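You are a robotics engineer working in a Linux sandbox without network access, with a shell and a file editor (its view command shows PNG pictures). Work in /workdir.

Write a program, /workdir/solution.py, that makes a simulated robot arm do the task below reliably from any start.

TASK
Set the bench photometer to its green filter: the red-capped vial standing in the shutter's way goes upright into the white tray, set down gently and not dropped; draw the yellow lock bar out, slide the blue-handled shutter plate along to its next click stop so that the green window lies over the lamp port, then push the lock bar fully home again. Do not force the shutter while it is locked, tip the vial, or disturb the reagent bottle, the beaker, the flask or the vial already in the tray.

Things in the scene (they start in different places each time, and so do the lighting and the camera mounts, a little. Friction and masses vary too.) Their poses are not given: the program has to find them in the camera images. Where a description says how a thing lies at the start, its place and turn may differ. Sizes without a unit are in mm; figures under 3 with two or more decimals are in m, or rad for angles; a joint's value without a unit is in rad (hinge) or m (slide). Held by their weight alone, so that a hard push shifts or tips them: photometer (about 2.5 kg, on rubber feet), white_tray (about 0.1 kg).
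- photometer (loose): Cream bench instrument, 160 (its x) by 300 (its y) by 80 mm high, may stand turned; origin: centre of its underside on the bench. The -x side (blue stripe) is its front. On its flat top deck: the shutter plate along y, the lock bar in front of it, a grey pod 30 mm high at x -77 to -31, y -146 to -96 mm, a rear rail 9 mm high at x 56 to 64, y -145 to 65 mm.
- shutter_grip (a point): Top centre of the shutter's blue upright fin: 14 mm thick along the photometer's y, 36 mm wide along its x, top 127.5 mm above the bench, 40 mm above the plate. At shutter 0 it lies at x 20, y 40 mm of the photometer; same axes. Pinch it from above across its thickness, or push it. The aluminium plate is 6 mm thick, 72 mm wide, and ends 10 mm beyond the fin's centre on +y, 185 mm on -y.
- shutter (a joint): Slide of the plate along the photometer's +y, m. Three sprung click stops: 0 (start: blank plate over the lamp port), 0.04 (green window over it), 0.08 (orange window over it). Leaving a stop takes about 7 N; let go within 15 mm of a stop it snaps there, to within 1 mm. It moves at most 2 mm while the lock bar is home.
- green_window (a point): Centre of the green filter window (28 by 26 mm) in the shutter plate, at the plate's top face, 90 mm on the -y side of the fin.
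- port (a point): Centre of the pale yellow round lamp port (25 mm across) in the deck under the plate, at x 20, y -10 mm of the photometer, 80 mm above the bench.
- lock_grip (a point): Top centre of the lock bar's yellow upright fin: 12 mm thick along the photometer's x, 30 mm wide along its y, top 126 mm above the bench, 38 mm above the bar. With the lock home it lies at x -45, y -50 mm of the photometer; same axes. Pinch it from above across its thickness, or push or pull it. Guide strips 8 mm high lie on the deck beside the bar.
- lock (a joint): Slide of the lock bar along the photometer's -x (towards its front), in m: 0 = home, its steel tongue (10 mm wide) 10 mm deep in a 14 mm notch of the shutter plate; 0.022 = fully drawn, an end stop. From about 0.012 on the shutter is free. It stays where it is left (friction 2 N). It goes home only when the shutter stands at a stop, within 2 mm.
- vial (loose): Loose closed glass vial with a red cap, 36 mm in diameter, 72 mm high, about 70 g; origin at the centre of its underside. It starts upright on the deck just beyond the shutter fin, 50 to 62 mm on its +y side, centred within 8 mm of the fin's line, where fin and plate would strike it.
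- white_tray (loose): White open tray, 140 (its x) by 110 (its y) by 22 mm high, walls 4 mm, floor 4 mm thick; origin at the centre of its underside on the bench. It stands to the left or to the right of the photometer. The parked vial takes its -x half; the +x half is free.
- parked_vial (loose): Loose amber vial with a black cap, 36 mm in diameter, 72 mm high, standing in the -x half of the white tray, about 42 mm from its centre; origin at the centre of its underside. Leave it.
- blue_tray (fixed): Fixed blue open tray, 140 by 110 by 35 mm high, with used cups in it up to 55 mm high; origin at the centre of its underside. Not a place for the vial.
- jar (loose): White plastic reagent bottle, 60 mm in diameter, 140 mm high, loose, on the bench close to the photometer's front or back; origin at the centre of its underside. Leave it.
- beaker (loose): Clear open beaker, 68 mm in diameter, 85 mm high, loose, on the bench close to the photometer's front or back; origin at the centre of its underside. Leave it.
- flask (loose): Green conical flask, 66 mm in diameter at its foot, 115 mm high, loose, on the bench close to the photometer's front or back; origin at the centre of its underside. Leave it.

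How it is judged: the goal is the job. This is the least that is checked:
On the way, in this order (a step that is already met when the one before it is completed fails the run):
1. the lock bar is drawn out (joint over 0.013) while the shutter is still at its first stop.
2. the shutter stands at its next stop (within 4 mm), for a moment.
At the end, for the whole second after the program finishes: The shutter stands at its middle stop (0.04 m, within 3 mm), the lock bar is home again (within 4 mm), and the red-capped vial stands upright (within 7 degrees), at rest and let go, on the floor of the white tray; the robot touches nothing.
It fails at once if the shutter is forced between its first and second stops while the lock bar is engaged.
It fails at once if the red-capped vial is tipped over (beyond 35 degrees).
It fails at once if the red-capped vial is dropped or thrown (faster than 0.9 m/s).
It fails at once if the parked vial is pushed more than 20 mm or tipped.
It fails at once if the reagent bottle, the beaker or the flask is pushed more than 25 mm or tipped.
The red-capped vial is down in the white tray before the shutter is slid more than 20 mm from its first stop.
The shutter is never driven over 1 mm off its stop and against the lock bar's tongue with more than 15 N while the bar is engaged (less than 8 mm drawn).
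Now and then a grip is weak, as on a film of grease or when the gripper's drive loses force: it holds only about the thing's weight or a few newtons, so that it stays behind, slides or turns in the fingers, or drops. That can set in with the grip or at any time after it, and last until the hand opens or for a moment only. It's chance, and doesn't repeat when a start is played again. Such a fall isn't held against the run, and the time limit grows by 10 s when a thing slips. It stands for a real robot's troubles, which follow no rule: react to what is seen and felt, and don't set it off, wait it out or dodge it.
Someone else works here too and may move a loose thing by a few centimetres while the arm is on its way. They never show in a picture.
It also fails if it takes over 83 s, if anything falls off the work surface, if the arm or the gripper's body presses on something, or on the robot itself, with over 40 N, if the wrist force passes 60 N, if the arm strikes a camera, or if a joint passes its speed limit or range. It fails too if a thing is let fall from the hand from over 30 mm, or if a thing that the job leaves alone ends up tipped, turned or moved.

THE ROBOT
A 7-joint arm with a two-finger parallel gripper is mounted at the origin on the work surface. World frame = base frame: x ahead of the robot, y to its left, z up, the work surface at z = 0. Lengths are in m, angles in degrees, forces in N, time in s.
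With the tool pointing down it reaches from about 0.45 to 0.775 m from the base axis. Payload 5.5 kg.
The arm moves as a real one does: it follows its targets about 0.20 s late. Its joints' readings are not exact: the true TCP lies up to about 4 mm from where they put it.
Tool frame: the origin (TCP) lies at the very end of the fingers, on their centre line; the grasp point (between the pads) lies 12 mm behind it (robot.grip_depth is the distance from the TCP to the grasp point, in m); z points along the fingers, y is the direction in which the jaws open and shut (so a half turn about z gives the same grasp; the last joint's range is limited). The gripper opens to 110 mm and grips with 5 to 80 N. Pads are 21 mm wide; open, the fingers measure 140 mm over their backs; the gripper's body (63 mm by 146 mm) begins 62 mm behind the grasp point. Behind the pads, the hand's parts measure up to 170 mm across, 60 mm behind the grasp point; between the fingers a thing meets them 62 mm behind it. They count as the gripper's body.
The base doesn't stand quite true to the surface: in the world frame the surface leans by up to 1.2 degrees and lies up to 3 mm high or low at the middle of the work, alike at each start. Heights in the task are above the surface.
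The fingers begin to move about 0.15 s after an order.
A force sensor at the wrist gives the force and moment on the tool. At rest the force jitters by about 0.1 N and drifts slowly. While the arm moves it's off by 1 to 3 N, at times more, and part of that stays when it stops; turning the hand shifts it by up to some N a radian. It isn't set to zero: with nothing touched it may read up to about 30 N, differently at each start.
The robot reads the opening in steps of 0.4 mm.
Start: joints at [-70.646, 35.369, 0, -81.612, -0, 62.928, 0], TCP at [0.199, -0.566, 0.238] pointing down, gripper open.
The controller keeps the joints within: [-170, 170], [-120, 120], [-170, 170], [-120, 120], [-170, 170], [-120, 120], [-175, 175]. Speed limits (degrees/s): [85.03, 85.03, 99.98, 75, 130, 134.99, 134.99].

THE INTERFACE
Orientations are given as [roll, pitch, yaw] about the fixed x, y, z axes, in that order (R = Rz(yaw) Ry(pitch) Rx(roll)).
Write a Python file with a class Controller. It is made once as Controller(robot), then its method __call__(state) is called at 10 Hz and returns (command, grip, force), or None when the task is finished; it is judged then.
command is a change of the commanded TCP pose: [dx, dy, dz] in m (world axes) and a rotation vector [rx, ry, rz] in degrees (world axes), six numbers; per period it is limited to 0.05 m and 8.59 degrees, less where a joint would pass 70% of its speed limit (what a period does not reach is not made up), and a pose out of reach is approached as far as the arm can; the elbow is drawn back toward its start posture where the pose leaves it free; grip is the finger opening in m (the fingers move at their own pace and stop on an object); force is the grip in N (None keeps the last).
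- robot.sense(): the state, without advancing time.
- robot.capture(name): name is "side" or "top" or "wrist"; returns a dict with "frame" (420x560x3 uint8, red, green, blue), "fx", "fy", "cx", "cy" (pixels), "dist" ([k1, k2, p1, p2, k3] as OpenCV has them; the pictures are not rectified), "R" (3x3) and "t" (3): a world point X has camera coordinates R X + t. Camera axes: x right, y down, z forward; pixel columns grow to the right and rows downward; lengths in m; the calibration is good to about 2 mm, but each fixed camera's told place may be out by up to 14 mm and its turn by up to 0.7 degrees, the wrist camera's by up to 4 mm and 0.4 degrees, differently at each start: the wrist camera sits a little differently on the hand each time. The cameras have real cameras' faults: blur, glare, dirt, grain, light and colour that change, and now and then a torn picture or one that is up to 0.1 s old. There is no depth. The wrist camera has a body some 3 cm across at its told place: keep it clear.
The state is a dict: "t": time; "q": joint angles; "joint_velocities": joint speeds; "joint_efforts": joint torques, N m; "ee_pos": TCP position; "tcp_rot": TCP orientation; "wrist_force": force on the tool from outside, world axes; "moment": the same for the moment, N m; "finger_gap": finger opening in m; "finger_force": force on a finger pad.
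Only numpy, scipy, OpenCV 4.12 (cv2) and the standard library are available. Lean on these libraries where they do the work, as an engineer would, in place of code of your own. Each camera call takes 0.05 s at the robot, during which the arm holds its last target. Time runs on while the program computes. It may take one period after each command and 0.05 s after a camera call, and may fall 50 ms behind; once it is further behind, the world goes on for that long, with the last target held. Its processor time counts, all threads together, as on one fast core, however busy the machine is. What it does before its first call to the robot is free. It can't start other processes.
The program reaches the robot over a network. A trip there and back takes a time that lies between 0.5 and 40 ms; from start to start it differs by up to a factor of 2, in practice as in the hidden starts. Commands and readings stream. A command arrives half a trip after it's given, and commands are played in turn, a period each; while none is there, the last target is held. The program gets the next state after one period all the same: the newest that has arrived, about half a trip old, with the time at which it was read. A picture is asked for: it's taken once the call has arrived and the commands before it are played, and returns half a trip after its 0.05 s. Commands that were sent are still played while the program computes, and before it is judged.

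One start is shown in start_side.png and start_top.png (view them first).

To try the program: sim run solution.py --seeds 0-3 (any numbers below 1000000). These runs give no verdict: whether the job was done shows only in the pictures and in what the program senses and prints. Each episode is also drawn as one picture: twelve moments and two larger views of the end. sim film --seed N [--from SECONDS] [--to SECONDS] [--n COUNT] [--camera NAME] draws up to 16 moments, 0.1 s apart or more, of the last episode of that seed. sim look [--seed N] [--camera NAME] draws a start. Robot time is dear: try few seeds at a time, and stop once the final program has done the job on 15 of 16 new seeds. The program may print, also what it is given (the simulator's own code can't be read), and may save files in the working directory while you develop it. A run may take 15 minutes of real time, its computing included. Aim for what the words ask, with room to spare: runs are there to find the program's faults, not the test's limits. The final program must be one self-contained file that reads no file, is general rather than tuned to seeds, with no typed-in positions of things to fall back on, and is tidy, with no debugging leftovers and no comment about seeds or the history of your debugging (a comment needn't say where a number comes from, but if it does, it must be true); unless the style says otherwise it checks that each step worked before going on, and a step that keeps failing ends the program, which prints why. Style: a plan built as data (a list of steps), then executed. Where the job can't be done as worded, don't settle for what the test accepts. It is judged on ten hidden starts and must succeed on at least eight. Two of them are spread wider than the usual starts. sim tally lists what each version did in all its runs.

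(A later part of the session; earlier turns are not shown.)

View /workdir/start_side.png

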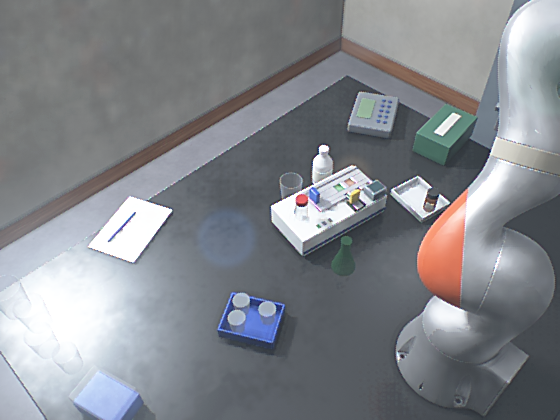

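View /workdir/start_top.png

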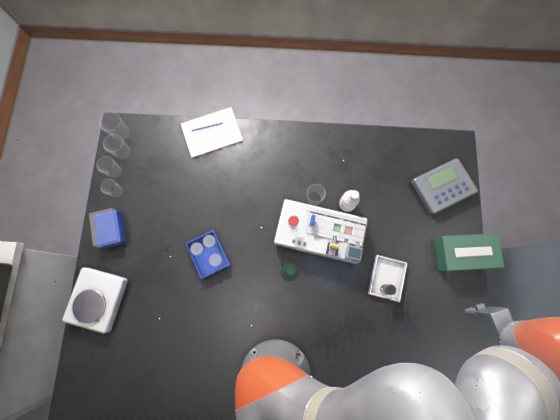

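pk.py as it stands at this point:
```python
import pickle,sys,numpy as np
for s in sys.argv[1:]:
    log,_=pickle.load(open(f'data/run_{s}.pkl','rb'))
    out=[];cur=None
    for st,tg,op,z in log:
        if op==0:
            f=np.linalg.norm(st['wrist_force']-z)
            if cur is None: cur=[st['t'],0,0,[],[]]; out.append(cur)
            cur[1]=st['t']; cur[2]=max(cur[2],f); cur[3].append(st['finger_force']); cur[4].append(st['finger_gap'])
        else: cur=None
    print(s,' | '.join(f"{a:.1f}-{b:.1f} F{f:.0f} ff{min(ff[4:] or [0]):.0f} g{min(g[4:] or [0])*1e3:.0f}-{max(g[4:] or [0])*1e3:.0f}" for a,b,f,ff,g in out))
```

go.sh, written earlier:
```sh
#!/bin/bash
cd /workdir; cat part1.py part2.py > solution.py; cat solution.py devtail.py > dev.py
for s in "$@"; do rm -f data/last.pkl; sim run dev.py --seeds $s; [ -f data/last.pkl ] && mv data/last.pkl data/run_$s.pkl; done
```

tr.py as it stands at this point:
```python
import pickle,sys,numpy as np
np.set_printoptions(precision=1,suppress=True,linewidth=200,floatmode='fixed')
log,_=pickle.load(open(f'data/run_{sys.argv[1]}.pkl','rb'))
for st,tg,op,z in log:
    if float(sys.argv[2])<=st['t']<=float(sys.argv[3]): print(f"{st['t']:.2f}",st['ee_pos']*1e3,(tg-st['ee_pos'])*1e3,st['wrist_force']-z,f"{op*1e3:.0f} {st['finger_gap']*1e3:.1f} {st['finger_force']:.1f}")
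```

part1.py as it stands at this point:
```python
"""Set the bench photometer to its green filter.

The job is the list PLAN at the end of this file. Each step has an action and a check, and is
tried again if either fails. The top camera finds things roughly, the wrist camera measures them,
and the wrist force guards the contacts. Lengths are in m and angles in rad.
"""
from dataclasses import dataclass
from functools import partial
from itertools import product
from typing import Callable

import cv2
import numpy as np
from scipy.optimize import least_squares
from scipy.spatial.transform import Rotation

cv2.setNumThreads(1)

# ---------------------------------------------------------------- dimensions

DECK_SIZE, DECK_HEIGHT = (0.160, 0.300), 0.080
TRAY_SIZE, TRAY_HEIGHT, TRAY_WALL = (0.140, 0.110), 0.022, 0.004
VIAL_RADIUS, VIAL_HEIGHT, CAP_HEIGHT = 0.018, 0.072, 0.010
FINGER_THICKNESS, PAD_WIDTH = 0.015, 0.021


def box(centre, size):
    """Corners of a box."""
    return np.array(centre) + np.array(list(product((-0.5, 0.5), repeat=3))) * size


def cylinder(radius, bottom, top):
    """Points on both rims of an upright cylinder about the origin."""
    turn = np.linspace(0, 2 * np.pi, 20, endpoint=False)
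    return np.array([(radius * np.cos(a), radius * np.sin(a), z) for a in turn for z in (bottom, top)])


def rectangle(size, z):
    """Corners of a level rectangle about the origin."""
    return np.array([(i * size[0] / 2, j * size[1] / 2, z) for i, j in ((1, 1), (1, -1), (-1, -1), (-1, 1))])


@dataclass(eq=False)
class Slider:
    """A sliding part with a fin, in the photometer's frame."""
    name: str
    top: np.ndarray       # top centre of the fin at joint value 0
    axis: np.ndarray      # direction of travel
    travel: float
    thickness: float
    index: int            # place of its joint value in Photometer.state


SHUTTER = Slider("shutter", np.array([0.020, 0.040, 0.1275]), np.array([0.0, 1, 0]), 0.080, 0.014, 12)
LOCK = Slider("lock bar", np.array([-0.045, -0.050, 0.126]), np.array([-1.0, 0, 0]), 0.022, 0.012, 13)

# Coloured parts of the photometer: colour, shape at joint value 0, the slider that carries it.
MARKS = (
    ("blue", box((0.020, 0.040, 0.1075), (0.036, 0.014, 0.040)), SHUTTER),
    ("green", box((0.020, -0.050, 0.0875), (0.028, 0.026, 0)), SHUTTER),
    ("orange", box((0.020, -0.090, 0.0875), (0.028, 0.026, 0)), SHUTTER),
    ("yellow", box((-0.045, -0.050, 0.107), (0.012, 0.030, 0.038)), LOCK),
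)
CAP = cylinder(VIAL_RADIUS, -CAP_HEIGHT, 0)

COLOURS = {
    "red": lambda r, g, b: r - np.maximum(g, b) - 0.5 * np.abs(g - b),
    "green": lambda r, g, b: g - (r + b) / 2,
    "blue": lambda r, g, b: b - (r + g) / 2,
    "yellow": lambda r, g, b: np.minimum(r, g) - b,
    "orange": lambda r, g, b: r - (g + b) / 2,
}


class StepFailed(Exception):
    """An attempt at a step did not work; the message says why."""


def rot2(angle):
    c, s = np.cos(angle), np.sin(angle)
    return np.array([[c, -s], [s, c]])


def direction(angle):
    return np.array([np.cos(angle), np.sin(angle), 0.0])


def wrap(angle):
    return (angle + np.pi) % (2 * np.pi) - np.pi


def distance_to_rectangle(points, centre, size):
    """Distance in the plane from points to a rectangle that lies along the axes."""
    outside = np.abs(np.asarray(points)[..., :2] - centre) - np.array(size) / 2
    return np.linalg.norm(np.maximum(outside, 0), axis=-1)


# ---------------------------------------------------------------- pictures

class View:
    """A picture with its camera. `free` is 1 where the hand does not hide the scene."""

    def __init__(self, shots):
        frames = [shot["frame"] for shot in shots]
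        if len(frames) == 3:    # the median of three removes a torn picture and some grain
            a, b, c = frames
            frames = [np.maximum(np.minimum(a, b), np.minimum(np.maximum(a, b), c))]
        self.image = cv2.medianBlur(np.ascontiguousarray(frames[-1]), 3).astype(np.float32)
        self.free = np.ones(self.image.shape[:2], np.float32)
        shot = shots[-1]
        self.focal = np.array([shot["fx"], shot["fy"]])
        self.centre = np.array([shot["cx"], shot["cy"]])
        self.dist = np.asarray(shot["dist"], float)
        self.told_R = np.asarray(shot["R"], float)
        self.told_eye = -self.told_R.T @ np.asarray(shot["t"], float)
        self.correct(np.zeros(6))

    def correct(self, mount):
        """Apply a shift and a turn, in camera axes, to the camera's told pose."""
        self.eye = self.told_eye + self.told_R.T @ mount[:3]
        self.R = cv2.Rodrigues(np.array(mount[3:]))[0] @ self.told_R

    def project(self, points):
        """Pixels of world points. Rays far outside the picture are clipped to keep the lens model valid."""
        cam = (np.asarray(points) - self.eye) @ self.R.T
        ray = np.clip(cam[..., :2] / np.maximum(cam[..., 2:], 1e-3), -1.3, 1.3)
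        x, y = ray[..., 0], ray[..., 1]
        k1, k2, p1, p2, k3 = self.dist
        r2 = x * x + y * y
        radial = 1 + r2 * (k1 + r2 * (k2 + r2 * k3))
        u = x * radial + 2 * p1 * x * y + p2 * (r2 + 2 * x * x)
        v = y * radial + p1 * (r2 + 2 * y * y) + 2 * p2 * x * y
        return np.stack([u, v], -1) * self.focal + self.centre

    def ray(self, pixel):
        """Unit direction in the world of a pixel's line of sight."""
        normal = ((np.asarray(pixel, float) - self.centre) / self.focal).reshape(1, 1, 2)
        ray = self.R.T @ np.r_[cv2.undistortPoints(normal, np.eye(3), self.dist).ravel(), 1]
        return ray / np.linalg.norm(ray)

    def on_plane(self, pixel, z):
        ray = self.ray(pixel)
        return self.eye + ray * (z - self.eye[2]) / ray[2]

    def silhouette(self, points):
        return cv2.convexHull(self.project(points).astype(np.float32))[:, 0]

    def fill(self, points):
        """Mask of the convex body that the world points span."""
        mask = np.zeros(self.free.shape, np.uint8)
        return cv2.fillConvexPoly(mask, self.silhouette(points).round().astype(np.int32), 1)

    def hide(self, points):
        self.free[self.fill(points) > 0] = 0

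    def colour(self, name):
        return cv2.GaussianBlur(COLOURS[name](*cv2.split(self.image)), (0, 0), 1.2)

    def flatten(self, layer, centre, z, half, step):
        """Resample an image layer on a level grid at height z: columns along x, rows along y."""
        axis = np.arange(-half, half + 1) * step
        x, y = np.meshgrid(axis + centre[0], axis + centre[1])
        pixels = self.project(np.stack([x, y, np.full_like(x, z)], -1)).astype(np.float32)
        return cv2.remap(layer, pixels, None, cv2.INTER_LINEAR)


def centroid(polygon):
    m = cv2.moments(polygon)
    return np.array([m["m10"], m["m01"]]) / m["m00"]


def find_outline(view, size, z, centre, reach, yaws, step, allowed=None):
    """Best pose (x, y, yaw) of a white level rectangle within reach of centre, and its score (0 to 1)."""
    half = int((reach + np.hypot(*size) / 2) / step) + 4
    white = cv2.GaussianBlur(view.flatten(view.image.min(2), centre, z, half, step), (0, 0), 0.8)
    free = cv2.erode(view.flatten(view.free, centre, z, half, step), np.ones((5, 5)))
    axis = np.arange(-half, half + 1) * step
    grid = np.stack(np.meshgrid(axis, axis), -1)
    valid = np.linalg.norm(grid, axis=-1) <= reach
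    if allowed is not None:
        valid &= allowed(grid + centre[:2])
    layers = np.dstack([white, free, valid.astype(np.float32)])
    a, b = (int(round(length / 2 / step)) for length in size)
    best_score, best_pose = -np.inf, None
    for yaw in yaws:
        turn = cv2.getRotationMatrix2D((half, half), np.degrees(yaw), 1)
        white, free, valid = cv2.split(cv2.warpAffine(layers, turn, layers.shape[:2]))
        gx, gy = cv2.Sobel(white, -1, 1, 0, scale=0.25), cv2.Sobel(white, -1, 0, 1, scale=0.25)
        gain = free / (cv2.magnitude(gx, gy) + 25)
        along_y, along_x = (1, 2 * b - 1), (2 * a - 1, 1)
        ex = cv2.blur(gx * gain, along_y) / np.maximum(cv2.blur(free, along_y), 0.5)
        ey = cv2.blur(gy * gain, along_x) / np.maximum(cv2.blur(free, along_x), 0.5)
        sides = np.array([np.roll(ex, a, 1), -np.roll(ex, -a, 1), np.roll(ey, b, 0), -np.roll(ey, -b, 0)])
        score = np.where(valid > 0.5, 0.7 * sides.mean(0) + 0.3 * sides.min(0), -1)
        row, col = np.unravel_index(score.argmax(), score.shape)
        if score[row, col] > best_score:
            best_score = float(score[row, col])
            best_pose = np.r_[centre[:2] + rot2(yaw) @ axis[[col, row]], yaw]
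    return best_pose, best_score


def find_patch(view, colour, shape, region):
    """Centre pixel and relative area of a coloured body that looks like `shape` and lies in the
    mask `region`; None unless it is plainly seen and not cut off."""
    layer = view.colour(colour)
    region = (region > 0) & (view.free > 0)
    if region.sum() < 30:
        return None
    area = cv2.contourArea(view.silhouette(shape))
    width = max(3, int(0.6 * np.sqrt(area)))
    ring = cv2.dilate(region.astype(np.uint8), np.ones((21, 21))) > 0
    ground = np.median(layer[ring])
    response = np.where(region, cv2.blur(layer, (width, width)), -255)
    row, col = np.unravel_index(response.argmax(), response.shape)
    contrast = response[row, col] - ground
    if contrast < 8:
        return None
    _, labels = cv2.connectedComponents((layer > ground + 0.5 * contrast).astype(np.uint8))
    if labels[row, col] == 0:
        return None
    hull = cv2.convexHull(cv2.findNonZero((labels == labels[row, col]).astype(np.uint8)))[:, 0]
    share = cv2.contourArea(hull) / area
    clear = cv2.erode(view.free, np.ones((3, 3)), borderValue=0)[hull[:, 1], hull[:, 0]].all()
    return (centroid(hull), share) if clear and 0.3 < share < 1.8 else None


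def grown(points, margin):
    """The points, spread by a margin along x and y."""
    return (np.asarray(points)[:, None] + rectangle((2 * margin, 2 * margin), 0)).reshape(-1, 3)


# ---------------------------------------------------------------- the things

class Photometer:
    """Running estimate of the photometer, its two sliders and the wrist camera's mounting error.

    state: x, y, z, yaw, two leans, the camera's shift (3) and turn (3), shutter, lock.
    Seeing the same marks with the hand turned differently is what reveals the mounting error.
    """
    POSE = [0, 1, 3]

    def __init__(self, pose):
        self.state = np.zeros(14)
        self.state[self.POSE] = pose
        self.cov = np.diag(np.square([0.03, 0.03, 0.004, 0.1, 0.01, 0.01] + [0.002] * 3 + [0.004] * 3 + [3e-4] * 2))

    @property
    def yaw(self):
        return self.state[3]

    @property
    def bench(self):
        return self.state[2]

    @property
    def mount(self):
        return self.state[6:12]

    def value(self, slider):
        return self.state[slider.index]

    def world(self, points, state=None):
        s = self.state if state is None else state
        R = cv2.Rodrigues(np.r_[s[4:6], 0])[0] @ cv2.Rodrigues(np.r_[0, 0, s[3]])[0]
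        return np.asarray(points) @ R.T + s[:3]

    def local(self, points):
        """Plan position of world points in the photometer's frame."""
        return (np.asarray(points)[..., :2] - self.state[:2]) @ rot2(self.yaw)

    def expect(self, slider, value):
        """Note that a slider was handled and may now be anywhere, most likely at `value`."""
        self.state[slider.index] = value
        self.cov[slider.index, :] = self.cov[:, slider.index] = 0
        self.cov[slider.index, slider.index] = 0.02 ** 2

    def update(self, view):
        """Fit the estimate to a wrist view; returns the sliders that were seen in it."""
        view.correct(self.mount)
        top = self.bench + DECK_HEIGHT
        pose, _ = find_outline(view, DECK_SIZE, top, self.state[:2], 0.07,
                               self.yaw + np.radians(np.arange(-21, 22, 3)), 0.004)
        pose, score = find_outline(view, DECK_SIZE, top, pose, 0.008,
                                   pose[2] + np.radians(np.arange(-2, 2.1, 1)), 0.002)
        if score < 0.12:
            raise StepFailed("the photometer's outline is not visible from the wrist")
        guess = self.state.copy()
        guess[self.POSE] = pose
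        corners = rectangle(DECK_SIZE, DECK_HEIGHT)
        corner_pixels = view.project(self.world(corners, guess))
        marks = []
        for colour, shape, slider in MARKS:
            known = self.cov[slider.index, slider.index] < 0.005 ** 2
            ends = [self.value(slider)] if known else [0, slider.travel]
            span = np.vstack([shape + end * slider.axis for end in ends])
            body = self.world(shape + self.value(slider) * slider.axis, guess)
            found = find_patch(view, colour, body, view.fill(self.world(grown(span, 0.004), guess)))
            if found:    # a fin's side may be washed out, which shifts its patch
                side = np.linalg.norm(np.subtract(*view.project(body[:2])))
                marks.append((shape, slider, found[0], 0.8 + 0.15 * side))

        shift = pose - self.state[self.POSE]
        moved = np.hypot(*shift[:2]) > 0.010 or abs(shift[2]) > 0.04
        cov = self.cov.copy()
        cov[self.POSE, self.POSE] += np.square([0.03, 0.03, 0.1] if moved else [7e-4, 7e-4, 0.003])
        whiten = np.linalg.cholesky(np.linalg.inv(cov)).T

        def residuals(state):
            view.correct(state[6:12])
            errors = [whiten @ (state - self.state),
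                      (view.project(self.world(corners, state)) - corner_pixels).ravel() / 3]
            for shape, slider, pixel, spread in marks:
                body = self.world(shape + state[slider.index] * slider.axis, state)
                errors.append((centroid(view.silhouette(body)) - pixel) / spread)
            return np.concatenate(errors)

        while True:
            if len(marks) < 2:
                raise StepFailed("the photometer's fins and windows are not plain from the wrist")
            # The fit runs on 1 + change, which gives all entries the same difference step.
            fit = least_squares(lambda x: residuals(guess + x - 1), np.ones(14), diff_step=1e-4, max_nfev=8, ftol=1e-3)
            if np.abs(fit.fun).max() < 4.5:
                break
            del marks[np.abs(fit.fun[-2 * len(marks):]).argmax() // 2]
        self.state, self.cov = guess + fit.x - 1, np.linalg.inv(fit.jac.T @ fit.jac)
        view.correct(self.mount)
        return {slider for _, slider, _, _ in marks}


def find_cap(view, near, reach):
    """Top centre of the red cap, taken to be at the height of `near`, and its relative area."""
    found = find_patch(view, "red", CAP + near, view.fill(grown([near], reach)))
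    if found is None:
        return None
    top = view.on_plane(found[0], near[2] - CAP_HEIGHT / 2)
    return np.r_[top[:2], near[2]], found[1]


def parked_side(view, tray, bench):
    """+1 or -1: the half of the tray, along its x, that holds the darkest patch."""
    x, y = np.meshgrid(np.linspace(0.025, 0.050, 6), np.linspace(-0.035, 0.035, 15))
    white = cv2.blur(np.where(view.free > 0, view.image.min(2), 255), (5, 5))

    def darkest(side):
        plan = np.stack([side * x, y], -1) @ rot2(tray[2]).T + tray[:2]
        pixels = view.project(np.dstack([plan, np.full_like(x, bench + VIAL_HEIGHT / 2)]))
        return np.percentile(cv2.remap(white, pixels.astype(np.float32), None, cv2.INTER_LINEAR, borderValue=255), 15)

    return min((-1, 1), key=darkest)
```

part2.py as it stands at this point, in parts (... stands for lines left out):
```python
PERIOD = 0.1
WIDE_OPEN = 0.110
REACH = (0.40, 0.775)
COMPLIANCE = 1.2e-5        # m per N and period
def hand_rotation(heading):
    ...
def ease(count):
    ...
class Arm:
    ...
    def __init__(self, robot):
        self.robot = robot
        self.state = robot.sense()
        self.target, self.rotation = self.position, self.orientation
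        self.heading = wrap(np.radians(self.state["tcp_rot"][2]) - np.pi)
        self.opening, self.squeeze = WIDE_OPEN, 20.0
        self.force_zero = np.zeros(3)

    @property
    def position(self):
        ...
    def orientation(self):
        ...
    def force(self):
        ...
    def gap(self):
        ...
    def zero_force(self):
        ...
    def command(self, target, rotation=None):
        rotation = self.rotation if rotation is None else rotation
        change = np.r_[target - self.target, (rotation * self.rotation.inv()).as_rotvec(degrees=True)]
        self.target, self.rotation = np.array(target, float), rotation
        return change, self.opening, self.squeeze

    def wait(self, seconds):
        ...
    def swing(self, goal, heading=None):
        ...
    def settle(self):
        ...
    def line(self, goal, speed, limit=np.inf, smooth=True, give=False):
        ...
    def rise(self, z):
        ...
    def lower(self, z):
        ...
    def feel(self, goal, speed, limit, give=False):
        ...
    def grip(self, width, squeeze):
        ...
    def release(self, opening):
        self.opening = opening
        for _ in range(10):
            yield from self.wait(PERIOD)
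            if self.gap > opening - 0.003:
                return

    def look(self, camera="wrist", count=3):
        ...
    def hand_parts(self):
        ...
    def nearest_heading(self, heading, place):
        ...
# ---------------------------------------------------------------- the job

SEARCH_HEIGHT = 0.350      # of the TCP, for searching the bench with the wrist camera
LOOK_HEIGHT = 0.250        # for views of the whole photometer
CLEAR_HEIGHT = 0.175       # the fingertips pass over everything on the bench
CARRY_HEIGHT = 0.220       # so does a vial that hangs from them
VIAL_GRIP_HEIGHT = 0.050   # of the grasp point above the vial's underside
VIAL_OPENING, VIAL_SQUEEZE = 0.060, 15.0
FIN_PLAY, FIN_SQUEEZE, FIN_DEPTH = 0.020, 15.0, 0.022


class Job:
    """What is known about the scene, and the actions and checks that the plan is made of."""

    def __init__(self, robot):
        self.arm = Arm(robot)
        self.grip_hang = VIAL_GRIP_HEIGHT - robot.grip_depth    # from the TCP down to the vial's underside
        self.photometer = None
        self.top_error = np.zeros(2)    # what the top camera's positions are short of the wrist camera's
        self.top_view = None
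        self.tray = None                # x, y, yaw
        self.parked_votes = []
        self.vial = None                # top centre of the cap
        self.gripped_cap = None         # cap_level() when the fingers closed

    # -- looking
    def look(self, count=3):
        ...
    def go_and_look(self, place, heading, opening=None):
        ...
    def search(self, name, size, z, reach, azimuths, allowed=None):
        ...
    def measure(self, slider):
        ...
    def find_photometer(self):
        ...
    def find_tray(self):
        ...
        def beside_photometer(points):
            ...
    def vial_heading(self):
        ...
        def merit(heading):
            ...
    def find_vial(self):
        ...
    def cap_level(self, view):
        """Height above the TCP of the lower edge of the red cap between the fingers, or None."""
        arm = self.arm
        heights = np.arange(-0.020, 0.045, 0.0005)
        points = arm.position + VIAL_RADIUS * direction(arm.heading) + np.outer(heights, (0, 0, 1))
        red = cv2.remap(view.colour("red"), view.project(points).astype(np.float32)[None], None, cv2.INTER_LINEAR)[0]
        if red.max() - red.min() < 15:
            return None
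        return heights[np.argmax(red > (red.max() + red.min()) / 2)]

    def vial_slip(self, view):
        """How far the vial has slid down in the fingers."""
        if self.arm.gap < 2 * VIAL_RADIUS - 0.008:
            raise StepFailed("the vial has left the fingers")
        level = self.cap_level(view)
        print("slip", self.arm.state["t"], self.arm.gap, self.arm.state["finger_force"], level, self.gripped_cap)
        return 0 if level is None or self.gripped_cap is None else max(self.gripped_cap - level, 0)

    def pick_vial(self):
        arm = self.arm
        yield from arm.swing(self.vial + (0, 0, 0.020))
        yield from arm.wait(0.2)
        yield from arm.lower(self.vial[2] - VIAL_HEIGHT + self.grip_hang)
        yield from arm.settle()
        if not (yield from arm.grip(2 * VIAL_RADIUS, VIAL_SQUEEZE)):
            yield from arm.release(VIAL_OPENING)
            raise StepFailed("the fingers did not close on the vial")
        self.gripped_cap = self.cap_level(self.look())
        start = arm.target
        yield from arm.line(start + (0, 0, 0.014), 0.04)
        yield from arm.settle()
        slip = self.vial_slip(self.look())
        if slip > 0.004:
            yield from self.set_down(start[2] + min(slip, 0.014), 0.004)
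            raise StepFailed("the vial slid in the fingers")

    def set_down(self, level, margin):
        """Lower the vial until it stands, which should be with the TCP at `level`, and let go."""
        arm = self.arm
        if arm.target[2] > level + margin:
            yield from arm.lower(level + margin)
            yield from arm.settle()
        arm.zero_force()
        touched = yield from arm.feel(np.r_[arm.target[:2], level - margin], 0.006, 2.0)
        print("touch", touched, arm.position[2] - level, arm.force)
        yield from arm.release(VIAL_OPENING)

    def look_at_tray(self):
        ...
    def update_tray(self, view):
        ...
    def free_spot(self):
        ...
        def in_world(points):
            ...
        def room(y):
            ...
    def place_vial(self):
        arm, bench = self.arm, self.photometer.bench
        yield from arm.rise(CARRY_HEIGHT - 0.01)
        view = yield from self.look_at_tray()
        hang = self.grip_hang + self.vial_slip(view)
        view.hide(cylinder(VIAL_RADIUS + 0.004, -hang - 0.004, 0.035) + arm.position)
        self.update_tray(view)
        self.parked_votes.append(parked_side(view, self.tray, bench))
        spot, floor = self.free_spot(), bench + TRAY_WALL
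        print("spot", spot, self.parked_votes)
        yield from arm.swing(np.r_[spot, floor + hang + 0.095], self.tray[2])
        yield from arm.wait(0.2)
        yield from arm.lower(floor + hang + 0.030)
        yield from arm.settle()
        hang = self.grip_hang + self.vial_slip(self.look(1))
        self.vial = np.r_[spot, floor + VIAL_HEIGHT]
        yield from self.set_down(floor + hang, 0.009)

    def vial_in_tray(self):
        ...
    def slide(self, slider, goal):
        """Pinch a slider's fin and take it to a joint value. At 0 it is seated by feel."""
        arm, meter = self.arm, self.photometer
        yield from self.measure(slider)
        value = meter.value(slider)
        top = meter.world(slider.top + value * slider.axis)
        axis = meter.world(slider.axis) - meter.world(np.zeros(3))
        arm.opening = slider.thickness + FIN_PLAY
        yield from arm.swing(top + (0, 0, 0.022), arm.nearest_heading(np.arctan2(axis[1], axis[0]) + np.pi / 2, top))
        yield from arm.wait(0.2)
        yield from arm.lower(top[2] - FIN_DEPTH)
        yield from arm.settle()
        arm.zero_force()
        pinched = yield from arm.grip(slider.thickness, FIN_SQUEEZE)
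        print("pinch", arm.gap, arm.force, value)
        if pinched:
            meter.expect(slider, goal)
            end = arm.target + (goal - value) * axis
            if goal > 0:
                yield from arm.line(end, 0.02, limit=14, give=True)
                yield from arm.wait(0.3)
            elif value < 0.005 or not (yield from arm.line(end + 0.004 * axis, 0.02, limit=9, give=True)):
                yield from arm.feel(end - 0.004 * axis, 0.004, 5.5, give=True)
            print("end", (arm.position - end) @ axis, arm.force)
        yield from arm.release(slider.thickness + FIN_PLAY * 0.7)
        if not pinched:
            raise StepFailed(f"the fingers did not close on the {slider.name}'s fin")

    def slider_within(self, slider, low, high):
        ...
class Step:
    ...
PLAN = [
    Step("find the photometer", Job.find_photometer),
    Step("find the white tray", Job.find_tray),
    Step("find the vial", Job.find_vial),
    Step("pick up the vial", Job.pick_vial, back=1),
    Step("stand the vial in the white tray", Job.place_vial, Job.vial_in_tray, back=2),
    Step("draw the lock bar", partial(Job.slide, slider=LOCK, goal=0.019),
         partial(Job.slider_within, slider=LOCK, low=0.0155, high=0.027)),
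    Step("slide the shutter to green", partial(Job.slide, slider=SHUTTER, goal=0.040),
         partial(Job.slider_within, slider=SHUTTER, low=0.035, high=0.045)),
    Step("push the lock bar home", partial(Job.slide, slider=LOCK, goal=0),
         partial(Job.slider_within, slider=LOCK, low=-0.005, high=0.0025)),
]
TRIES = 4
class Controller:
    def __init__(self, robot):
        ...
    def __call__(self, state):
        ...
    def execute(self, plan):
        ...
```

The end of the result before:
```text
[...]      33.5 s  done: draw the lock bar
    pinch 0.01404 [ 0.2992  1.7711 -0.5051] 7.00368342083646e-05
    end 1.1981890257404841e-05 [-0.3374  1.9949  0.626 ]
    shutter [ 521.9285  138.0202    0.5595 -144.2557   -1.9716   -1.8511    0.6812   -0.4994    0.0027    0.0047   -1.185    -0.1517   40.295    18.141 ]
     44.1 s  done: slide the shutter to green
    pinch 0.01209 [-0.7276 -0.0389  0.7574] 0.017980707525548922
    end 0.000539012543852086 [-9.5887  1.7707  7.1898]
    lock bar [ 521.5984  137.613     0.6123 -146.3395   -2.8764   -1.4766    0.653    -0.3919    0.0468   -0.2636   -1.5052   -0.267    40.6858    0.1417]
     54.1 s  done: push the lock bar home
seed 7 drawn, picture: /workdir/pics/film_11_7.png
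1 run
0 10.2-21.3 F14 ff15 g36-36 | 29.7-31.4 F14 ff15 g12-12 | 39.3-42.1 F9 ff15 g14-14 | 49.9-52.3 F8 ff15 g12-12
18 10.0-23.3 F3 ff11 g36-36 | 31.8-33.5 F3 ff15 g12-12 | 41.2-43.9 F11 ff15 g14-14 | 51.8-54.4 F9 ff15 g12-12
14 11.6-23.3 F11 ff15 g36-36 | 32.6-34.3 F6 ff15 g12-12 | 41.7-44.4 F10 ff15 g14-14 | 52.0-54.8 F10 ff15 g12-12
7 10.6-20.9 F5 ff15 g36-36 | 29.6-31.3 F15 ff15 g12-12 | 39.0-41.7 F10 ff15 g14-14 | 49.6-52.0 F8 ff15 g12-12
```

```bash
cd /workdir; python3 tr.py 18 9.5 24 | awk 'NR<22 || NR%3==0'; python3 tr.py 0 20.5 22; cat > sh.py <<'E'
import pickle,sys,numpy as np,cv2
_,shots=pickle.load(open(f'data/run_{sys.argv[1]}.pkl','rb'))
d={}
for n,c,st in shots:
    if float(sys.argv[2])<=st['t']<=float(sys.argv[3]): d[st['t']]=cv2.putText(c['frame'][...,::-1].copy(),f"{st['t']:.1f}",(5,30),0,1,(0,0,255),2)
im=list(d.values())[:12]; im+=[im[0]*0]*(-len(im)%3)
cv2.imwrite('m.png',np.vstack([np.hstack(im[k:k+3]) for k in range(0,len(im),3)]))
E
python3 sh.py 18 7 27
```

View /workdir/m.png

```text
9.59 [716.2   5.1 119.1] [ 0.0  0.0 -0.7] [-0.3 -0.4  0.7] 44 60.1 0.0
9.69 [716.2   5.1 118.7] [ 0.0  0.0 -0.3] [-0.4 -0.2  0.7] 41 60.1 0.0
9.79 [716.2   5.1 118.6] [ 0.0  0.0 -0.1] [-0.4 -0.2  0.9] 38 59.3 0.0
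9.89 [716.2   5.1 118.5] [ 0.0  0.0 -0.0] [-0.4 -0.2  1.0] 35 46.0 0.0
9.99 [716.2   5.1 118.5] [ 0.0  0.0 -0.0] [-0.5 -0.3  1.0] 0 41.0 0.0
10.09 [716.2   5.1 118.5] [ 0.0 -0.0 -0.0] [-1.1  0.6  1.4] 0 37.8 0.2
10.19 [716.2   5.1 118.5] [-0.0  0.0 -0.0] [-0.3 -0.2  1.3] 0 35.9 15.0
10.29 [716.2   5.1 118.4] [ 0.0  0.0 -0.0] [-0.4 -0.2  1.3] 0 35.9 15.0
10.39 [716.2   5.1 118.5] [-0.0  0.0 -0.0] [-0.3 -0.2  1.3] 0 35.9 11.5
10.49 [716.2   5.1 118.5] [-0.0  0.0  2.2] [-0.3 -0.3  1.2] 0 35.9 11.3
10.87 [716.2   5.1 118.5] [-0.0  0.0  7.0] [-0.2 -0.3  0.8] 0 35.9 11.3
10.97 [716.2   5.1 119.0] [ 0.1  0.0 11.3] [-0.1 -0.3 -0.5] 0 35.9 11.3
11.07 [716.2   5.1 121.1] [ 0.1  0.0 11.4] [-0.0 -0.5 -0.6] 0 35.9 11.3
11.17 [716.2   5.1 124.7] [0.0 0.0 7.8] [-0.2 -0.7 -0.1] 0 35.9 11.3
11.27 [716.2   5.1 128.3] [0.0 0.0 4.1] [-0.1 -0.3  0.4] 0 35.9 11.3
11.37 [716.3   5.1 130.7] [-0.0 -0.0  1.8] [-0.5 -0.5  0.2] 0 35.9 11.3
11.47 [716.2   5.1 131.7] [-0.0  0.0  5.0] [-0.3 -0.1 -0.1] 0 35.9 11.3
11.84 [716.2   5.1 132.4] [ 0.0  0.0 15.4] [-0.4 -0.4 -0.6] 0 35.9 11.3
11.94 [716.1   5.1 133.5] [ 0.1  0.0 29.4] [-0.5 -0.3 -1.6] 0 35.9 11.3
12.04 [716.1   5.1 138.1] [ 0.1  0.0 41.4] [-0.0 -0.2 -1.2] 0 35.9 11.3
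12.14 [716.2   5.1 147.2] [ 0.1  0.0 47.4] [-0.2 -0.3 -1.4] 0 35.9 11.3
12.44 [716.5   5.1 188.7] [-2.3  4.0 21.3] [-0.7 -0.3  0.7] 0 35.9 11.3
12.74 [713.3  10.6 208.3] [-29.0  49.2   2.8] [ 0.0 -1.9 -0.4] 0 35.9 11.3
13.04 [686.9  56.1 210.9] [-66.1  85.3   1.9] [ 0.3 -1.9  0.1] 0 35.9 11.3
13.34 [627.9 134.5 212.9] [-96.4  85.3   2.1] [ 1.0 -0.2  0.3] 0 35.9 11.3
13.64 [541.8 213.1 215.1] [-106.7   59.8    2.1] [-0.1  0.7  0.8] 0 35.9 11.3
13.94 [446.3 268.5 217.3] [-91.0  29.0   1.6] [-1.3  0.6 -0.3] 0 35.9 11.3
14.24 [365.0 295.5 219.0] [-52.4   8.5   0.9] [-1.7 -0.3 -0.5] 0 35.9 11.3
14.54 [318.9 303.4 219.9] [-9.5  1.0  0.1] [-1.5 -0.5  0.4] 0 35.9 11.3
14.84 [310.0 304.3 220.0] [ 1.5  1.1 -2.3] [-0.8 -0.1 -0.2] 0 35.9 11.3
15.42 [312.3 305.8 216.8] [ 23.2  10.9 -25.9] [-1.4 -0.5  0.4] 0 35.9 11.3
15.72 [333.5 315.9 193.6] [ 34.9  14.6 -38.4] [-0.3 -0.6 -0.5] 0 35.9 11.3
16.02 [364.5 329.0 159.8] [ 20.6   7.8 -22.5] [-0.4 -0.3 -0.0] 0 35.9 11.3
16.32 [382.6 335.8 140.1] [ 2.5  1.0 -4.2] [0.0 0.0 0.0] 0 35.9 11.3
16.62 [385.0 336.7 135.4] [  0.1   0.1 -17.6] [-0.8 -0.5  1.3] 0 35.9 11.3
16.92 [385.2 336.8 119.4] [ -0.1  -0.0 -27.5] [-0.9  0.0  1.0] 0 35.9 11.3
17.22 [385.2 336.8  94.8] [ -0.1  -0.0 -20.9] [-0.9 -0.4  0.7] 0 35.9 11.3
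17.52 [385.1 336.7  76.5] [ 0.0  0.0 -4.2] [-0.5  0.2  0.8] 0 35.9 11.3
17.92 [385.1 336.8  72.4] [  0.0   0.0 -10.6] [ 0.3 -0.2  0.2] 0 35.9 11.3
18.22 [385.2 336.8  62.9] [ -0.0  -0.0 -11.6] [-0.1 -0.2  1.0] 0 35.9 11.3
18.52 [385.1 336.8  52.4] [ 0.1  0.0 -1.0] [0.4 0.0 0.1] 0 35.9 11.3
18.82 [385.1 336.8  51.3] [ 0.0  0.0 -1.6] [-0.3 -0.1  0.0] 0 35.9 11.3
19.12 [385.1 336.8  49.8] [ 0.0  0.0 -1.9] [-0.1 -0.1  0.0] 0 35.9 11.3
19.42 [385.2 336.7  48.0] [ 0.0  0.0 -1.9] [-0.3  0.0  0.0] 0 35.9 11.3
19.72 [385.1 336.8  46.3] [ 0.0  0.0 -1.9] [-0.1 -0.1  0.1] 0 35.9 11.3
20.02 [385.1 336.8  44.6] [ 0.0  0.0 -1.9] [-0.2  0.3  0.1] 0 35.9 11.3
20.32 [385.1 336.8  42.8] [ 0.0  0.0 -1.9] [ 0.1 -0.3 -0.1] 0 35.9 11.3
20.62 [385.1 336.8  41.1] [ 0.0  0.0 -1.9] [-0.4  0.1 -0.2] 0 35.9 11.3
20.92 [385.1 336.8  39.3] [ 0.0  0.0 -1.9] [-0.1 -0.1  0.0] 0 35.9 11.3
21.22 [385.2 336.8  37.6] [ 0.0  0.0 -1.9] [-0.4 -0.2 -0.3] 0 35.9 11.3
21.52 [385.2 336.8  35.9] [-0.0 -0.0  0.3] [-0.3 -0.2  2.2] 0 35.9 11.3
21.82 [385.1 336.8  35.7] [0.0 0.0 0.5] [ 0.1 -0.2  0.1] 0 35.9 11.3
22.12 [385.2 336.8  36.0] [-0.0  0.0 -1.5] [-0.3  0.0 -0.1] 0 35.9 11.3
22.42 [385.2 336.8  34.7] [-0.0 -0.0  0.8] [-0.2  0.4  1.9] 0 35.9 11.3
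22.72 [385.1 336.8  35.3] [ 0.0  0.0 -0.3] [-0.1 -0.1 -0.1] 0 35.9 11.3
23.02 [385.2 336.8  35.0] [ 0.0  0.0 -1.6] [-0.1  0.0 -0.1] 0 35.9 11.3
23.32 [385.2 336.8  33.7] [-0.0 -0.0 -0.3] [-0.1  0.1  1.8] 0 35.9 11.3
23.62 [385.2 336.8  33.4] [-0.0 -0.0 -0.1] [-0.3  0.2  0.9] 60 36.3 0.0
23.92 [385.1 336.8  33.4] [ 0.0 -0.0 10.5] [-0.2 -0.2  0.5] 60 60.1 0.0
20.54 [ 419.8 -326.9   43.4] [ 0.0 -0.0 -2.0] [ 0.3 -0.2  0.5] 0 35.9 14.9
20.64 [ 419.8 -327.0   42.8] [ 0.0 -0.0 -2.0] [ 0.5 -0.4  0.2] 0 35.9 14.9
20.74 [ 419.8 -326.9   42.2] [ 0.0 -0.0 -2.0] [ 0.1 -0.1  0.2] 0 35.9 14.9
20.84 [ 419.8 -327.0   41.6] [ 0.0 -0.0 -2.0] [ 0.3 -0.2  0.5] 0 35.9 14.9
20.94 [ 419.8 -326.9   41.0] [ 0.0 -0.0 -2.0] [ 0.1 -0.3  0.3] 0 35.9 14.9
21.04 [ 419.8 -326.9   40.4] [ 0.0 -0.0 -2.0] [ 0.1 -0.1  0.4] 0 35.9 14.9
21.14 [ 419.8 -327.0   39.8] [ 0.0 -0.0 -2.0] [0.1 0.0 0.5] 0 35.9 14.9
21.24 [ 419.8 -327.0   39.2] [ 0.0 -0.0 -2.0] [ 0.3 -0.1  0.5] 0 35.9 14.9
21.34 [ 419.8 -327.0   38.7] [0.0 0.0 0.3] [-2.3  0.0 13.6] 0 35.9 14.9
21.44 [ 419.9 -327.3   38.4] [-0.1  0.3  0.6] [-3.7 -1.1 22.4] 60 35.9 15.0
21.54 [ 419.9 -327.3   38.5] [-0.1  0.3  0.5] [-2.1 -0.6 13.5] 60 35.9 15.0
21.64 [ 419.9 -327.1   38.6] [-0.1  0.1  0.4] [0.0 0.3 1.2] 60 36.3 0.1
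21.74 [ 419.8 -327.0   38.8] [ 0.0 -0.0  0.2] [ 0.2 -0.1  1.0] 60 55.4 0.0
21.84 [ 419.8 -326.9   38.9] [ 0.0 -0.0  2.8] [0.4 0.1 1.1] 60 59.3 0.0
21.94 [ 419.8 -327.0   39.0] [ 0.0 -0.0 10.1] [0.3 0.1 1.0] 60 60.1 0.0
```

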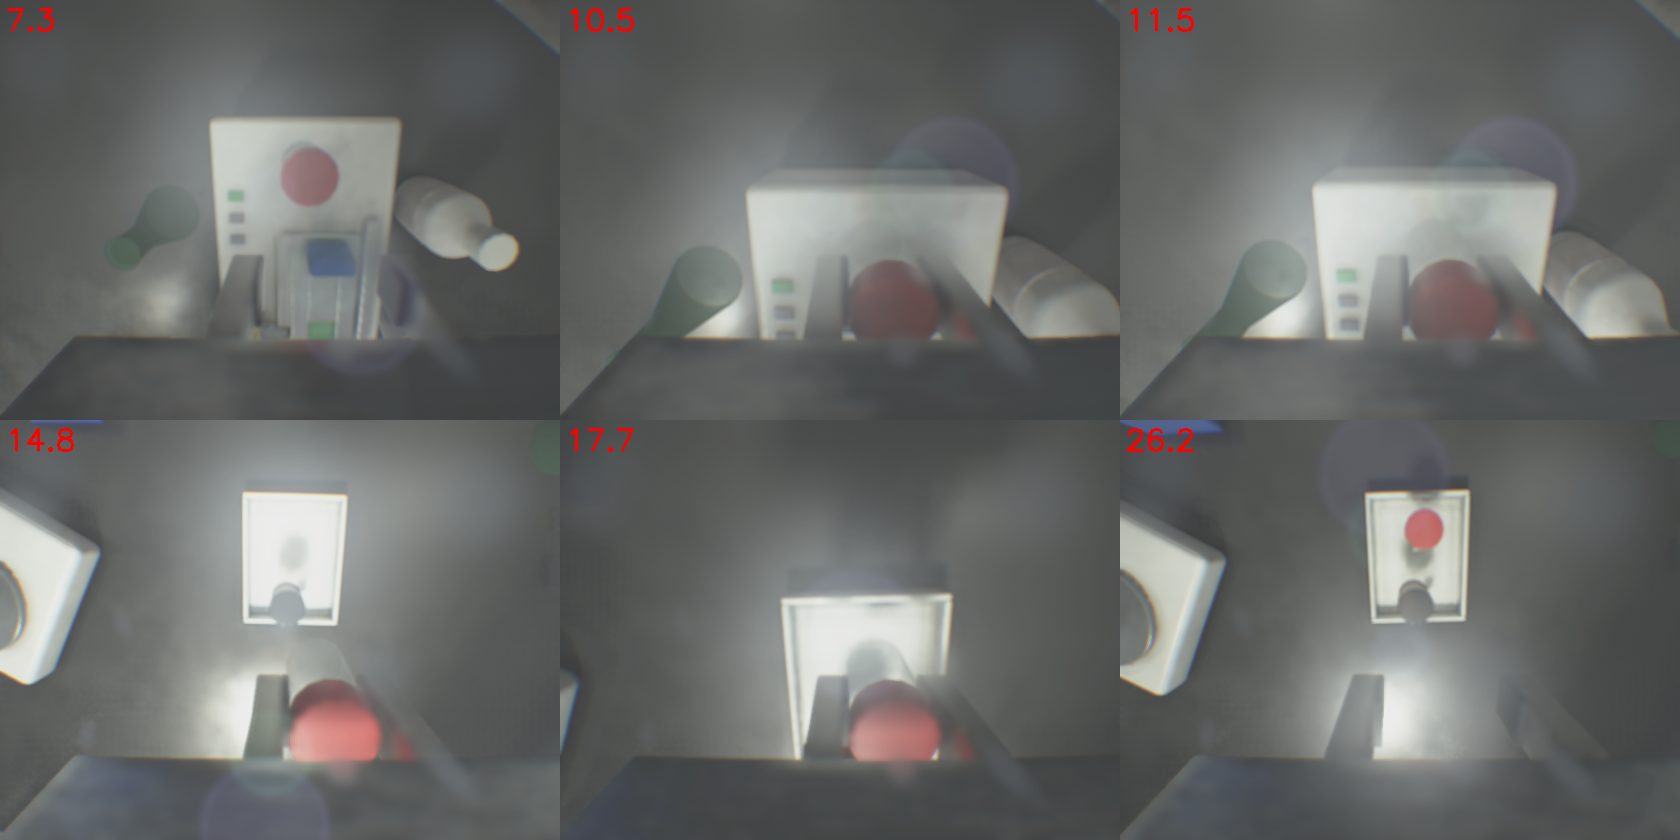

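```bash
cd /workdir; python3 - <<'E'
s=open('part1.py').read()
s=s.replace("0.1, 0.01, 0.01]","0.1, 0.015, 0.015]")
open('part1.py','w').write(s)
s=open('part2.py').read()
def rep(a,b):
    global s
    assert s.count(a)==1,a
    s=s.replace(a,b)
rep('''        self.force_zero = np.zeros(3)

''','''        self.force_zero = np.zeros(3)
        self.watch = None    # called before each command while something is carried

''')
rep('''        rotation = self.rotation if rotation is None else rotation
''','''        if self.watch:
            self.watch()
        rotation = self.rotation if rotation is None else rotation
''')
rep('''        self.opening = opening
        for _ in range(10):''','''        self.opening, self.watch = opening, None
        for _ in range(10):''')
rep('''VIAL_OPENING, VIAL_SQUEEZE = 0.060, 15.0
''','''VIAL_OPENING = 0.060
LIGHT_SQUEEZE, VIAL_SQUEEZE, FIRM_SQUEEZE = 5.0, 15.0, 50.0
MAX_LEAN = np.radians(1.2)
''')
rep('''        red = cv2.remap(view.colour("red"), view.project(points).astype(np.float32)[None], None, cv2.INTER_LINEAR)[0]
        if red.max() - red.min() < 15:
            return None
        return heights[np.argmax(red > (red.max() + red.min()) / 2)]
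''','''        layer = view.colour("red") / (cv2.blur(view.image[..., 0], (3, 3)) + 20)    # alike in light and shade
        red = cv2.remap(layer, view.project(points).astype(np.float32)[None], None, cv2.INTER_LINEAR)[0]
        red -= np.percentile(red, 15)
        return heights[np.argmax(red > 0.4 * red.max())] if red.max() > 0.08 else None

    def watch_grip(self):
        """Stop if the vial is gone; squeeze harder if the pads lose force."""
        arm = self.arm
        if arm.gap < 2 * VIAL_RADIUS - 0.008:
            arm.watch, self.lost_at = None, arm.position
            raise StepFailed("the vial slipped out of the fingers")
        if arm.squeeze == VIAL_SQUEEZE and arm.state["finger_force"] < 0.85 * VIAL_SQUEEZE:
            print(f"{arm.state['t']:5.1f} s  the grip is weak: squeezing harder")
            arm.squeeze = FIRM_SQUEEZE
''')
rep('''        if self.arm.gap < 2 * VIAL_RADIUS - 0.008:
            raise StepFailed("the vial has left the fingers")
''','')
rep('''        self.gripped_cap = None         # cap_level() when the fingers closed
''','''        self.gripped_cap = None         # cap_level() when the fingers closed
        self.lost_at = None             # where to search for the vial when its place is not known
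''')
rep('''        start = arm.target
        yield from arm.line(start''','''        arm.watch = self.watch_grip
        start = arm.target
        yield from arm.line(start''')
rep('''        arm.zero_force()
        touched = yield from arm.feel(np.r_[arm.target[:2], level - margin], 0.006, 2.0)
''','''        arm.zero_force()
        sound = arm.squeeze == VIAL_SQUEEZE
        if sound:    # in a light grip the vial gives way on touching, which softens the landing
            arm.squeeze = LIGHT_SQUEEZE
        touched = yield from arm.feel(np.r_[arm.target[:2], level - margin], 0.009 if sound else 0.006, 1.5)
''')
rep('''        hang = self.grip_hang + self.vial_slip(self.look(1))
        self.vial = np.r_[spot, floor + VIAL_HEIGHT]
        yield from self.set_down(floor + hang, 0.009)
''','''        hang = self.grip_hang + self.vial_slip(self.look(1))
        yield from self.set_down(floor + hang, 0.003 + MAX_LEAN * np.linalg.norm(spot - self.vial[:2]))
        self.vial = np.r_[spot, floor + VIAL_HEIGHT]
''')
rep('''        arm.opening = slider.thickness + FIN_PLAY
        yield from arm.swing(top + (0, 0, 0.022), arm.nearest_heading(np.arctan2(axis[1], axis[0]) + np.pi / 2, top))
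''','''        lead = (0.001 if goal > 0 else -0.001) * axis    # closing then nudges the fin the way it is free to go
        heading = arm.nearest_heading(np.arctan2(axis[1], axis[0]) + np.pi / 2, top)
        arm.opening = slider.thickness + FIN_PLAY
        yield from arm.swing(top + lead + (0, 0, 0.022), heading)
''')
rep("end = arm.target + (goal - value) * axis","end = arm.target - lead + (goal - value) * axis")
open('part2.py','w').write(s)
E
./go.sh 100 101 102 103 104 105 > log1.txt; grep -E "^seed .*ran|peaks|fail|weak|slip|touch|miss|stopped|Error|^    (tray|vial|placed|lock bar|shutter)" log1.txt | cut -c1-200; python3 pk.py 100 101 102 103 104 105
```

```text
seed 100: ran (56.63 s, 0.19 s of it while the program computed)
  peaks (forces smoothed over 0.04 s; joint_speed as a share of its limit): {'wrist_N': 11.26, 'joint_speed': 0.54}
    vial [0.5845 0.0944 0.1525] (array([0.5811, 0.0944, 0.1525]), 0.8176141884612652)
    slip 12.0917 0.03588 14.998499304056168 0.02550000000000004 0.02450000000000004
    slip 15.0667 0.03588 14.99853104352951 0.02400000000000004 0.02450000000000004
    tray [0.4378 0.4672 0.0873] [0.4373 0.4732 0.0873] 0.5289098024368286
    slip 17.8417 0.03588 14.998529255390167 0.023500000000000038 0.02450000000000004
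    touch True -0.003718733042368 [-0.0078 -1.096   9.498 ]
    placed (array([0.4677, 0.4743, 0.0765]), 0.8494037940602119) [0.4672 0.4758 0.0765]
    lock bar [ 486.7446   16.0607   -0.2911 -497.2846   -1.2346    0.6189    0.2617   -1.4717   -0.4936   -1.4211   -1.0282   -0.1044    0.1815   17.0102]
    shutter [ 486.9365   16.0788   -0.1137 -499.1272   -2.6655   -1.655     0.2152   -1.6233   -0.4916   -1.1749   -1.2973   -0.1574   40.5822   18.7875]
    lock bar [ 487.14     16.2338    0.0569 -500.1961   -1.9178   -0.1194    0.0456   -1.589    -0.4368   -1.2601   -1.3989   -0.1648   40.8715    1.023 ]
seed 101: ran (55.22 s, 0.33 s of it while the program computed)
  peaks (forces smoothed over 0.04 s; joint_speed as a share of its limit): {'wrist_N': 12.61, 'joint_speed': 0.55}
    vial [ 0.5928 -0.0066  0.1517] (array([ 0.5928, -0.0079,  0.1517]), 0.8830081154746844)
    slip 10.675 0.03588 14.90888848900795 0.02400000000000004 0.023500000000000038
    slip 14.8167 0.03588 14.908985495567322 0.022000000000000037 0.023500000000000038
    tray [0.3778 0.4184 0.    ] [0.3748 0.4244 0.    ] 0.6662508249282837
    slip 17.5583 0.03588 14.908829480409622 0.023500000000000038 0.023500000000000038
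    touch True -0.003706225618921047 [-1.3215 -1.3426  8.4515]
    placed (array([0.4061, 0.424 , 0.0762]), 0.8478924337677299) [0.4048 0.4244 0.0762]
    lock bar [ 587.0326 -116.7055    0.1077  -62.0482   -4.0392    5.1333   -0.0132   -1.429    -0.3781   -1.2076    0.036     0.1062    0.2193   18.9093]
    shutter [ 587.0925 -116.5624    0.1708  -65.4793   -5.1628    2.7398   -0.0689   -1.5736   -0.4024   -1.095    -0.1512    0.0818   40.7561   19.5645]
    lock bar [ 587.0739 -116.7078    0.4821  -66.9796   -3.4263    4.8085   -0.1344   -1.6462   -0.3422   -1.0155   -0.2569    0.055    41.0871    0.4313]
seed 102: ran (55.33 s, 0.27 s of it while the program computed)
  peaks (forces smoothed over 0.04 s; joint_speed as a share of its limit): {'wrist_N': 11.68, 'joint_speed': 0.52}
    vial [0.6643 0.0599 0.1503] (array([0.6625, 0.0589, 0.1503]), 0.8846440564947708)
    slip 11.3833 0.03588 14.923699647188187 0.021500000000000036 0.021000000000000036
    slip 14.85 0.03588 14.92347925901413 0.022000000000000037 0.021000000000000036
    tray [ 0.3717 -0.4273  0.2618] [ 0.3681 -0.425   0.2094] 0.4662342369556427
    slip 17.5167 0.03588 14.92353469133377 0.022500000000000037 0.021000000000000036
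    touch True -0.005176875708672611 [-0.948   0.9737  9.2561]
    placed (array([ 0.3963, -0.4193,  0.0742]), 0.8250105529361744) [ 0.3975 -0.4188  0.0742]
    lock bar [ 624.1583  -44.7323   -2.3578 -623.595     5.2441    7.045     0.1523    1.1003   -0.2994    1.8249   -1.0855   -0.4121    0.3204   17.9833]
    shutter [ 624.4328  -44.8825   -2.2842 -625.0221    3.7966    4.3132    0.1179    1.0252   -0.3022    1.9909   -1.3979   -0.498    40.3641   18.2064]
    lock bar [ 623.8198  -45.1632   -2.022  -627.8933    6.7294    6.0117   -0.0745    1.0793   -0.219     1.9808   -1.9246   -0.6922   41.5324   -0.0207]
seed 103: ran (56.75 s, 0.31 s of it while the program computed)
  peaks (forces smoothed over 0.04 s; joint_speed as a share of its limit): {'wrist_N': 11.9, 'joint_speed': 0.54}
    vial [0.5432 0.0095 0.1515] (array([0.543 , 0.0089, 0.1515]), 0.8904580776612593)
    slip 11.1917 0.03588 14.944129586219788 0.021000000000000036 0.020500000000000036
    slip 15.6667 0.03588 14.943992793560028 0.020500000000000036 0.020500000000000036
    tray [0.5138 0.3819 0.    ] [ 0.505   0.3853 -0.0524] 0.612088680267334
    slip 18.4417 0.03588 14.943920820951462 0.021500000000000036 0.020500000000000036
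    touch True -0.0008716150791284669 [-1.2862 -0.9531  7.5413]
    placed (array([0.5349, 0.3826, 0.0762]), 0.856689720161904) [0.5349 0.3838 0.0762]
    lock bar [600.3284 -85.3965   0.346  621.1863  -8.6168  -3.2165  -0.9968  -1.2388  -0.2633  -2.139    0.7178   0.2114   0.0468  19.2284]
    shutter [600.3184 -85.7242   0.3963 619.8849  -8.8333  -5.671   -1.1245  -1.3642  -0.2861  -1.8281   0.9836   0.1865  40.3022  19.7396]
    lock bar [600.3012 -85.5967   0.6326 618.5687  -9.1837  -5.2623  -1.1353  -1.3355  -0.2165  -1.9412   0.9011   0.1315  40.3643   0.2246]
seed 104: ran (57.05 s, 0.18 s of it while the program computed)
  peaks (forces smoothed over 0.04 s; joint_speed as a share of its limit): {'wrist_N': 9.8, 'joint_speed': 0.51}
    vial [0.6572 0.2131 0.1533] (array([0.6555, 0.2126, 0.1533]), 0.9083799462605797)
     10.9 s  the grip is weak: squeezing harder
    slip 11.8667 0.03588 9.226419478654861 0.02600000000000004 0.02500000000000004
    slip 15.4333 0.03588 9.226368516683578 0.02500000000000004 0.02500000000000004
    tray [ 0.474  -0.3988  0.1745] [ 0.4666 -0.4067  0.2269] 0.5407876968383789
    slip 18.2 0.03588 9.226436465978622 0.02500000000000004 0.02500000000000004
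    touch True -0.003594372351827177 [-0.2583  0.2972  1.6435]
    placed (array([ 0.495 , -0.3999,  0.0769]), 0.7939291405626454) [ 0.4958 -0.3999  0.0769]
    lock bar [ 600.1424  115.7422    0.3551 -628.585     7.3232    3.1761    0.0893   -1.4135   -0.3094   -1.1433   -0.9822   -0.1726    0.1992   18.8354]
    shutter [ 600.6312  115.536     0.4152 -632.3632    4.684     1.383     0.0745   -1.5488   -0.3323   -1.0042   -1.2491   -0.1674   40.5399   19.2595]
    lock bar [ 600.2571  115.1597    0.6362 -633.4842    6.8832    3.3741   -0.145    -1.5281   -0.2705   -1.1094   -1.6302   -0.3416   41.3706    1.7646]
seed 105: ran (55.75 s, 0.46 s of it while the program computed)
  peaks (forces smoothed over 0.04 s; joint_speed as a share of its limit): {'wrist_N': 10.64, 'joint_speed': 0.53}
    vial [0.5878 0.2094 0.1521] (array([0.5887, 0.2083, 0.1521]), 0.8868384047383753)
    slip 12.0583 0.03588 14.905200898647308 0.023500000000000038 0.022500000000000037
    slip 15.7167 0.03588 14.905143231153488 0.021500000000000036 0.022500000000000037
    tray [ 0.388  -0.3481 -0.2618] [ 0.3922 -0.3554 -0.2618] 0.5986567139625549
    slip 18.575 0.03588 14.904986321926117 0.023000000000000038 0.022500000000000037
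    touch True -0.0036098482160020068 [-2.3481 -0.369  10.6438]
    placed (array([ 0.4204, -0.3645,  0.076 ]), 0.801768926749792) [ 0.4212 -0.3632  0.076 ]
    lock bar [ 539.3583   97.5051   -0.3059 -132.328    -0.7106    2.5859   -2.2316    0.7637    0.1377    1.2046    2.2357   -0.0677    0.0645   17.8379]
    shutter [ 539.3043   97.3859   -0.0865 -132.7055   -0.7985    0.0173   -2.4005    0.6952    0.175     1.5036    2.0987   -0.1803   39.997    18.0077]
    lock bar [ 539.2119   97.2431   -0.0602 -135.0624   -1.5686    1.1418   -2.5512    0.791     0.2091    1.2389    1.7336   -0.3344   40.5926    0.1826]
100 10.6-20.6 F10 ff5 g36-36 | 29.3-30.9 F7 ff15 g12-12 | 39.6-42.3 F9 ff15 g14-14 | 50.7-52.9 F7 ff15 g12-12
101 9.2-20.3 F6 ff5 g36-36 | 29.6-31.2 F6 ff15 g12-12 | 38.7-41.4 F9 ff15 g14-14 | 48.9-51.5 F10 ff15 g12-12
102 9.9-20.7 F4 ff5 g36-36 | 29.1-30.6 F6 ff15 g12-12 | 38.5-41.2 F9 ff15 g14-14 | 49.0-51.4 F8 ff15 g12-12
103 9.7-20.8 F5 ff5 g36-36 | 30.8-32.4 F5 ff15 g12-12 | 39.8-42.5 F9 ff15 g14-14 | 50.1-53.0 F9 ff15 g12-12
104 10.4-22.5 F4 ff9 g36-36 | 31.2-32.8 F6 ff15 g12-12 | 40.4-43.1 F10 ff15 g14-14 | 51.0-53.3 F7 ff15 g12-12
105 10.6-21.7 F5 ff5 g36-36 | 30.1-31.7 F8 ff15 g12-12 | 39.3-42.0 F9 ff15 g14-14 | 49.7-52.0 F8 ff15 g12-12
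```

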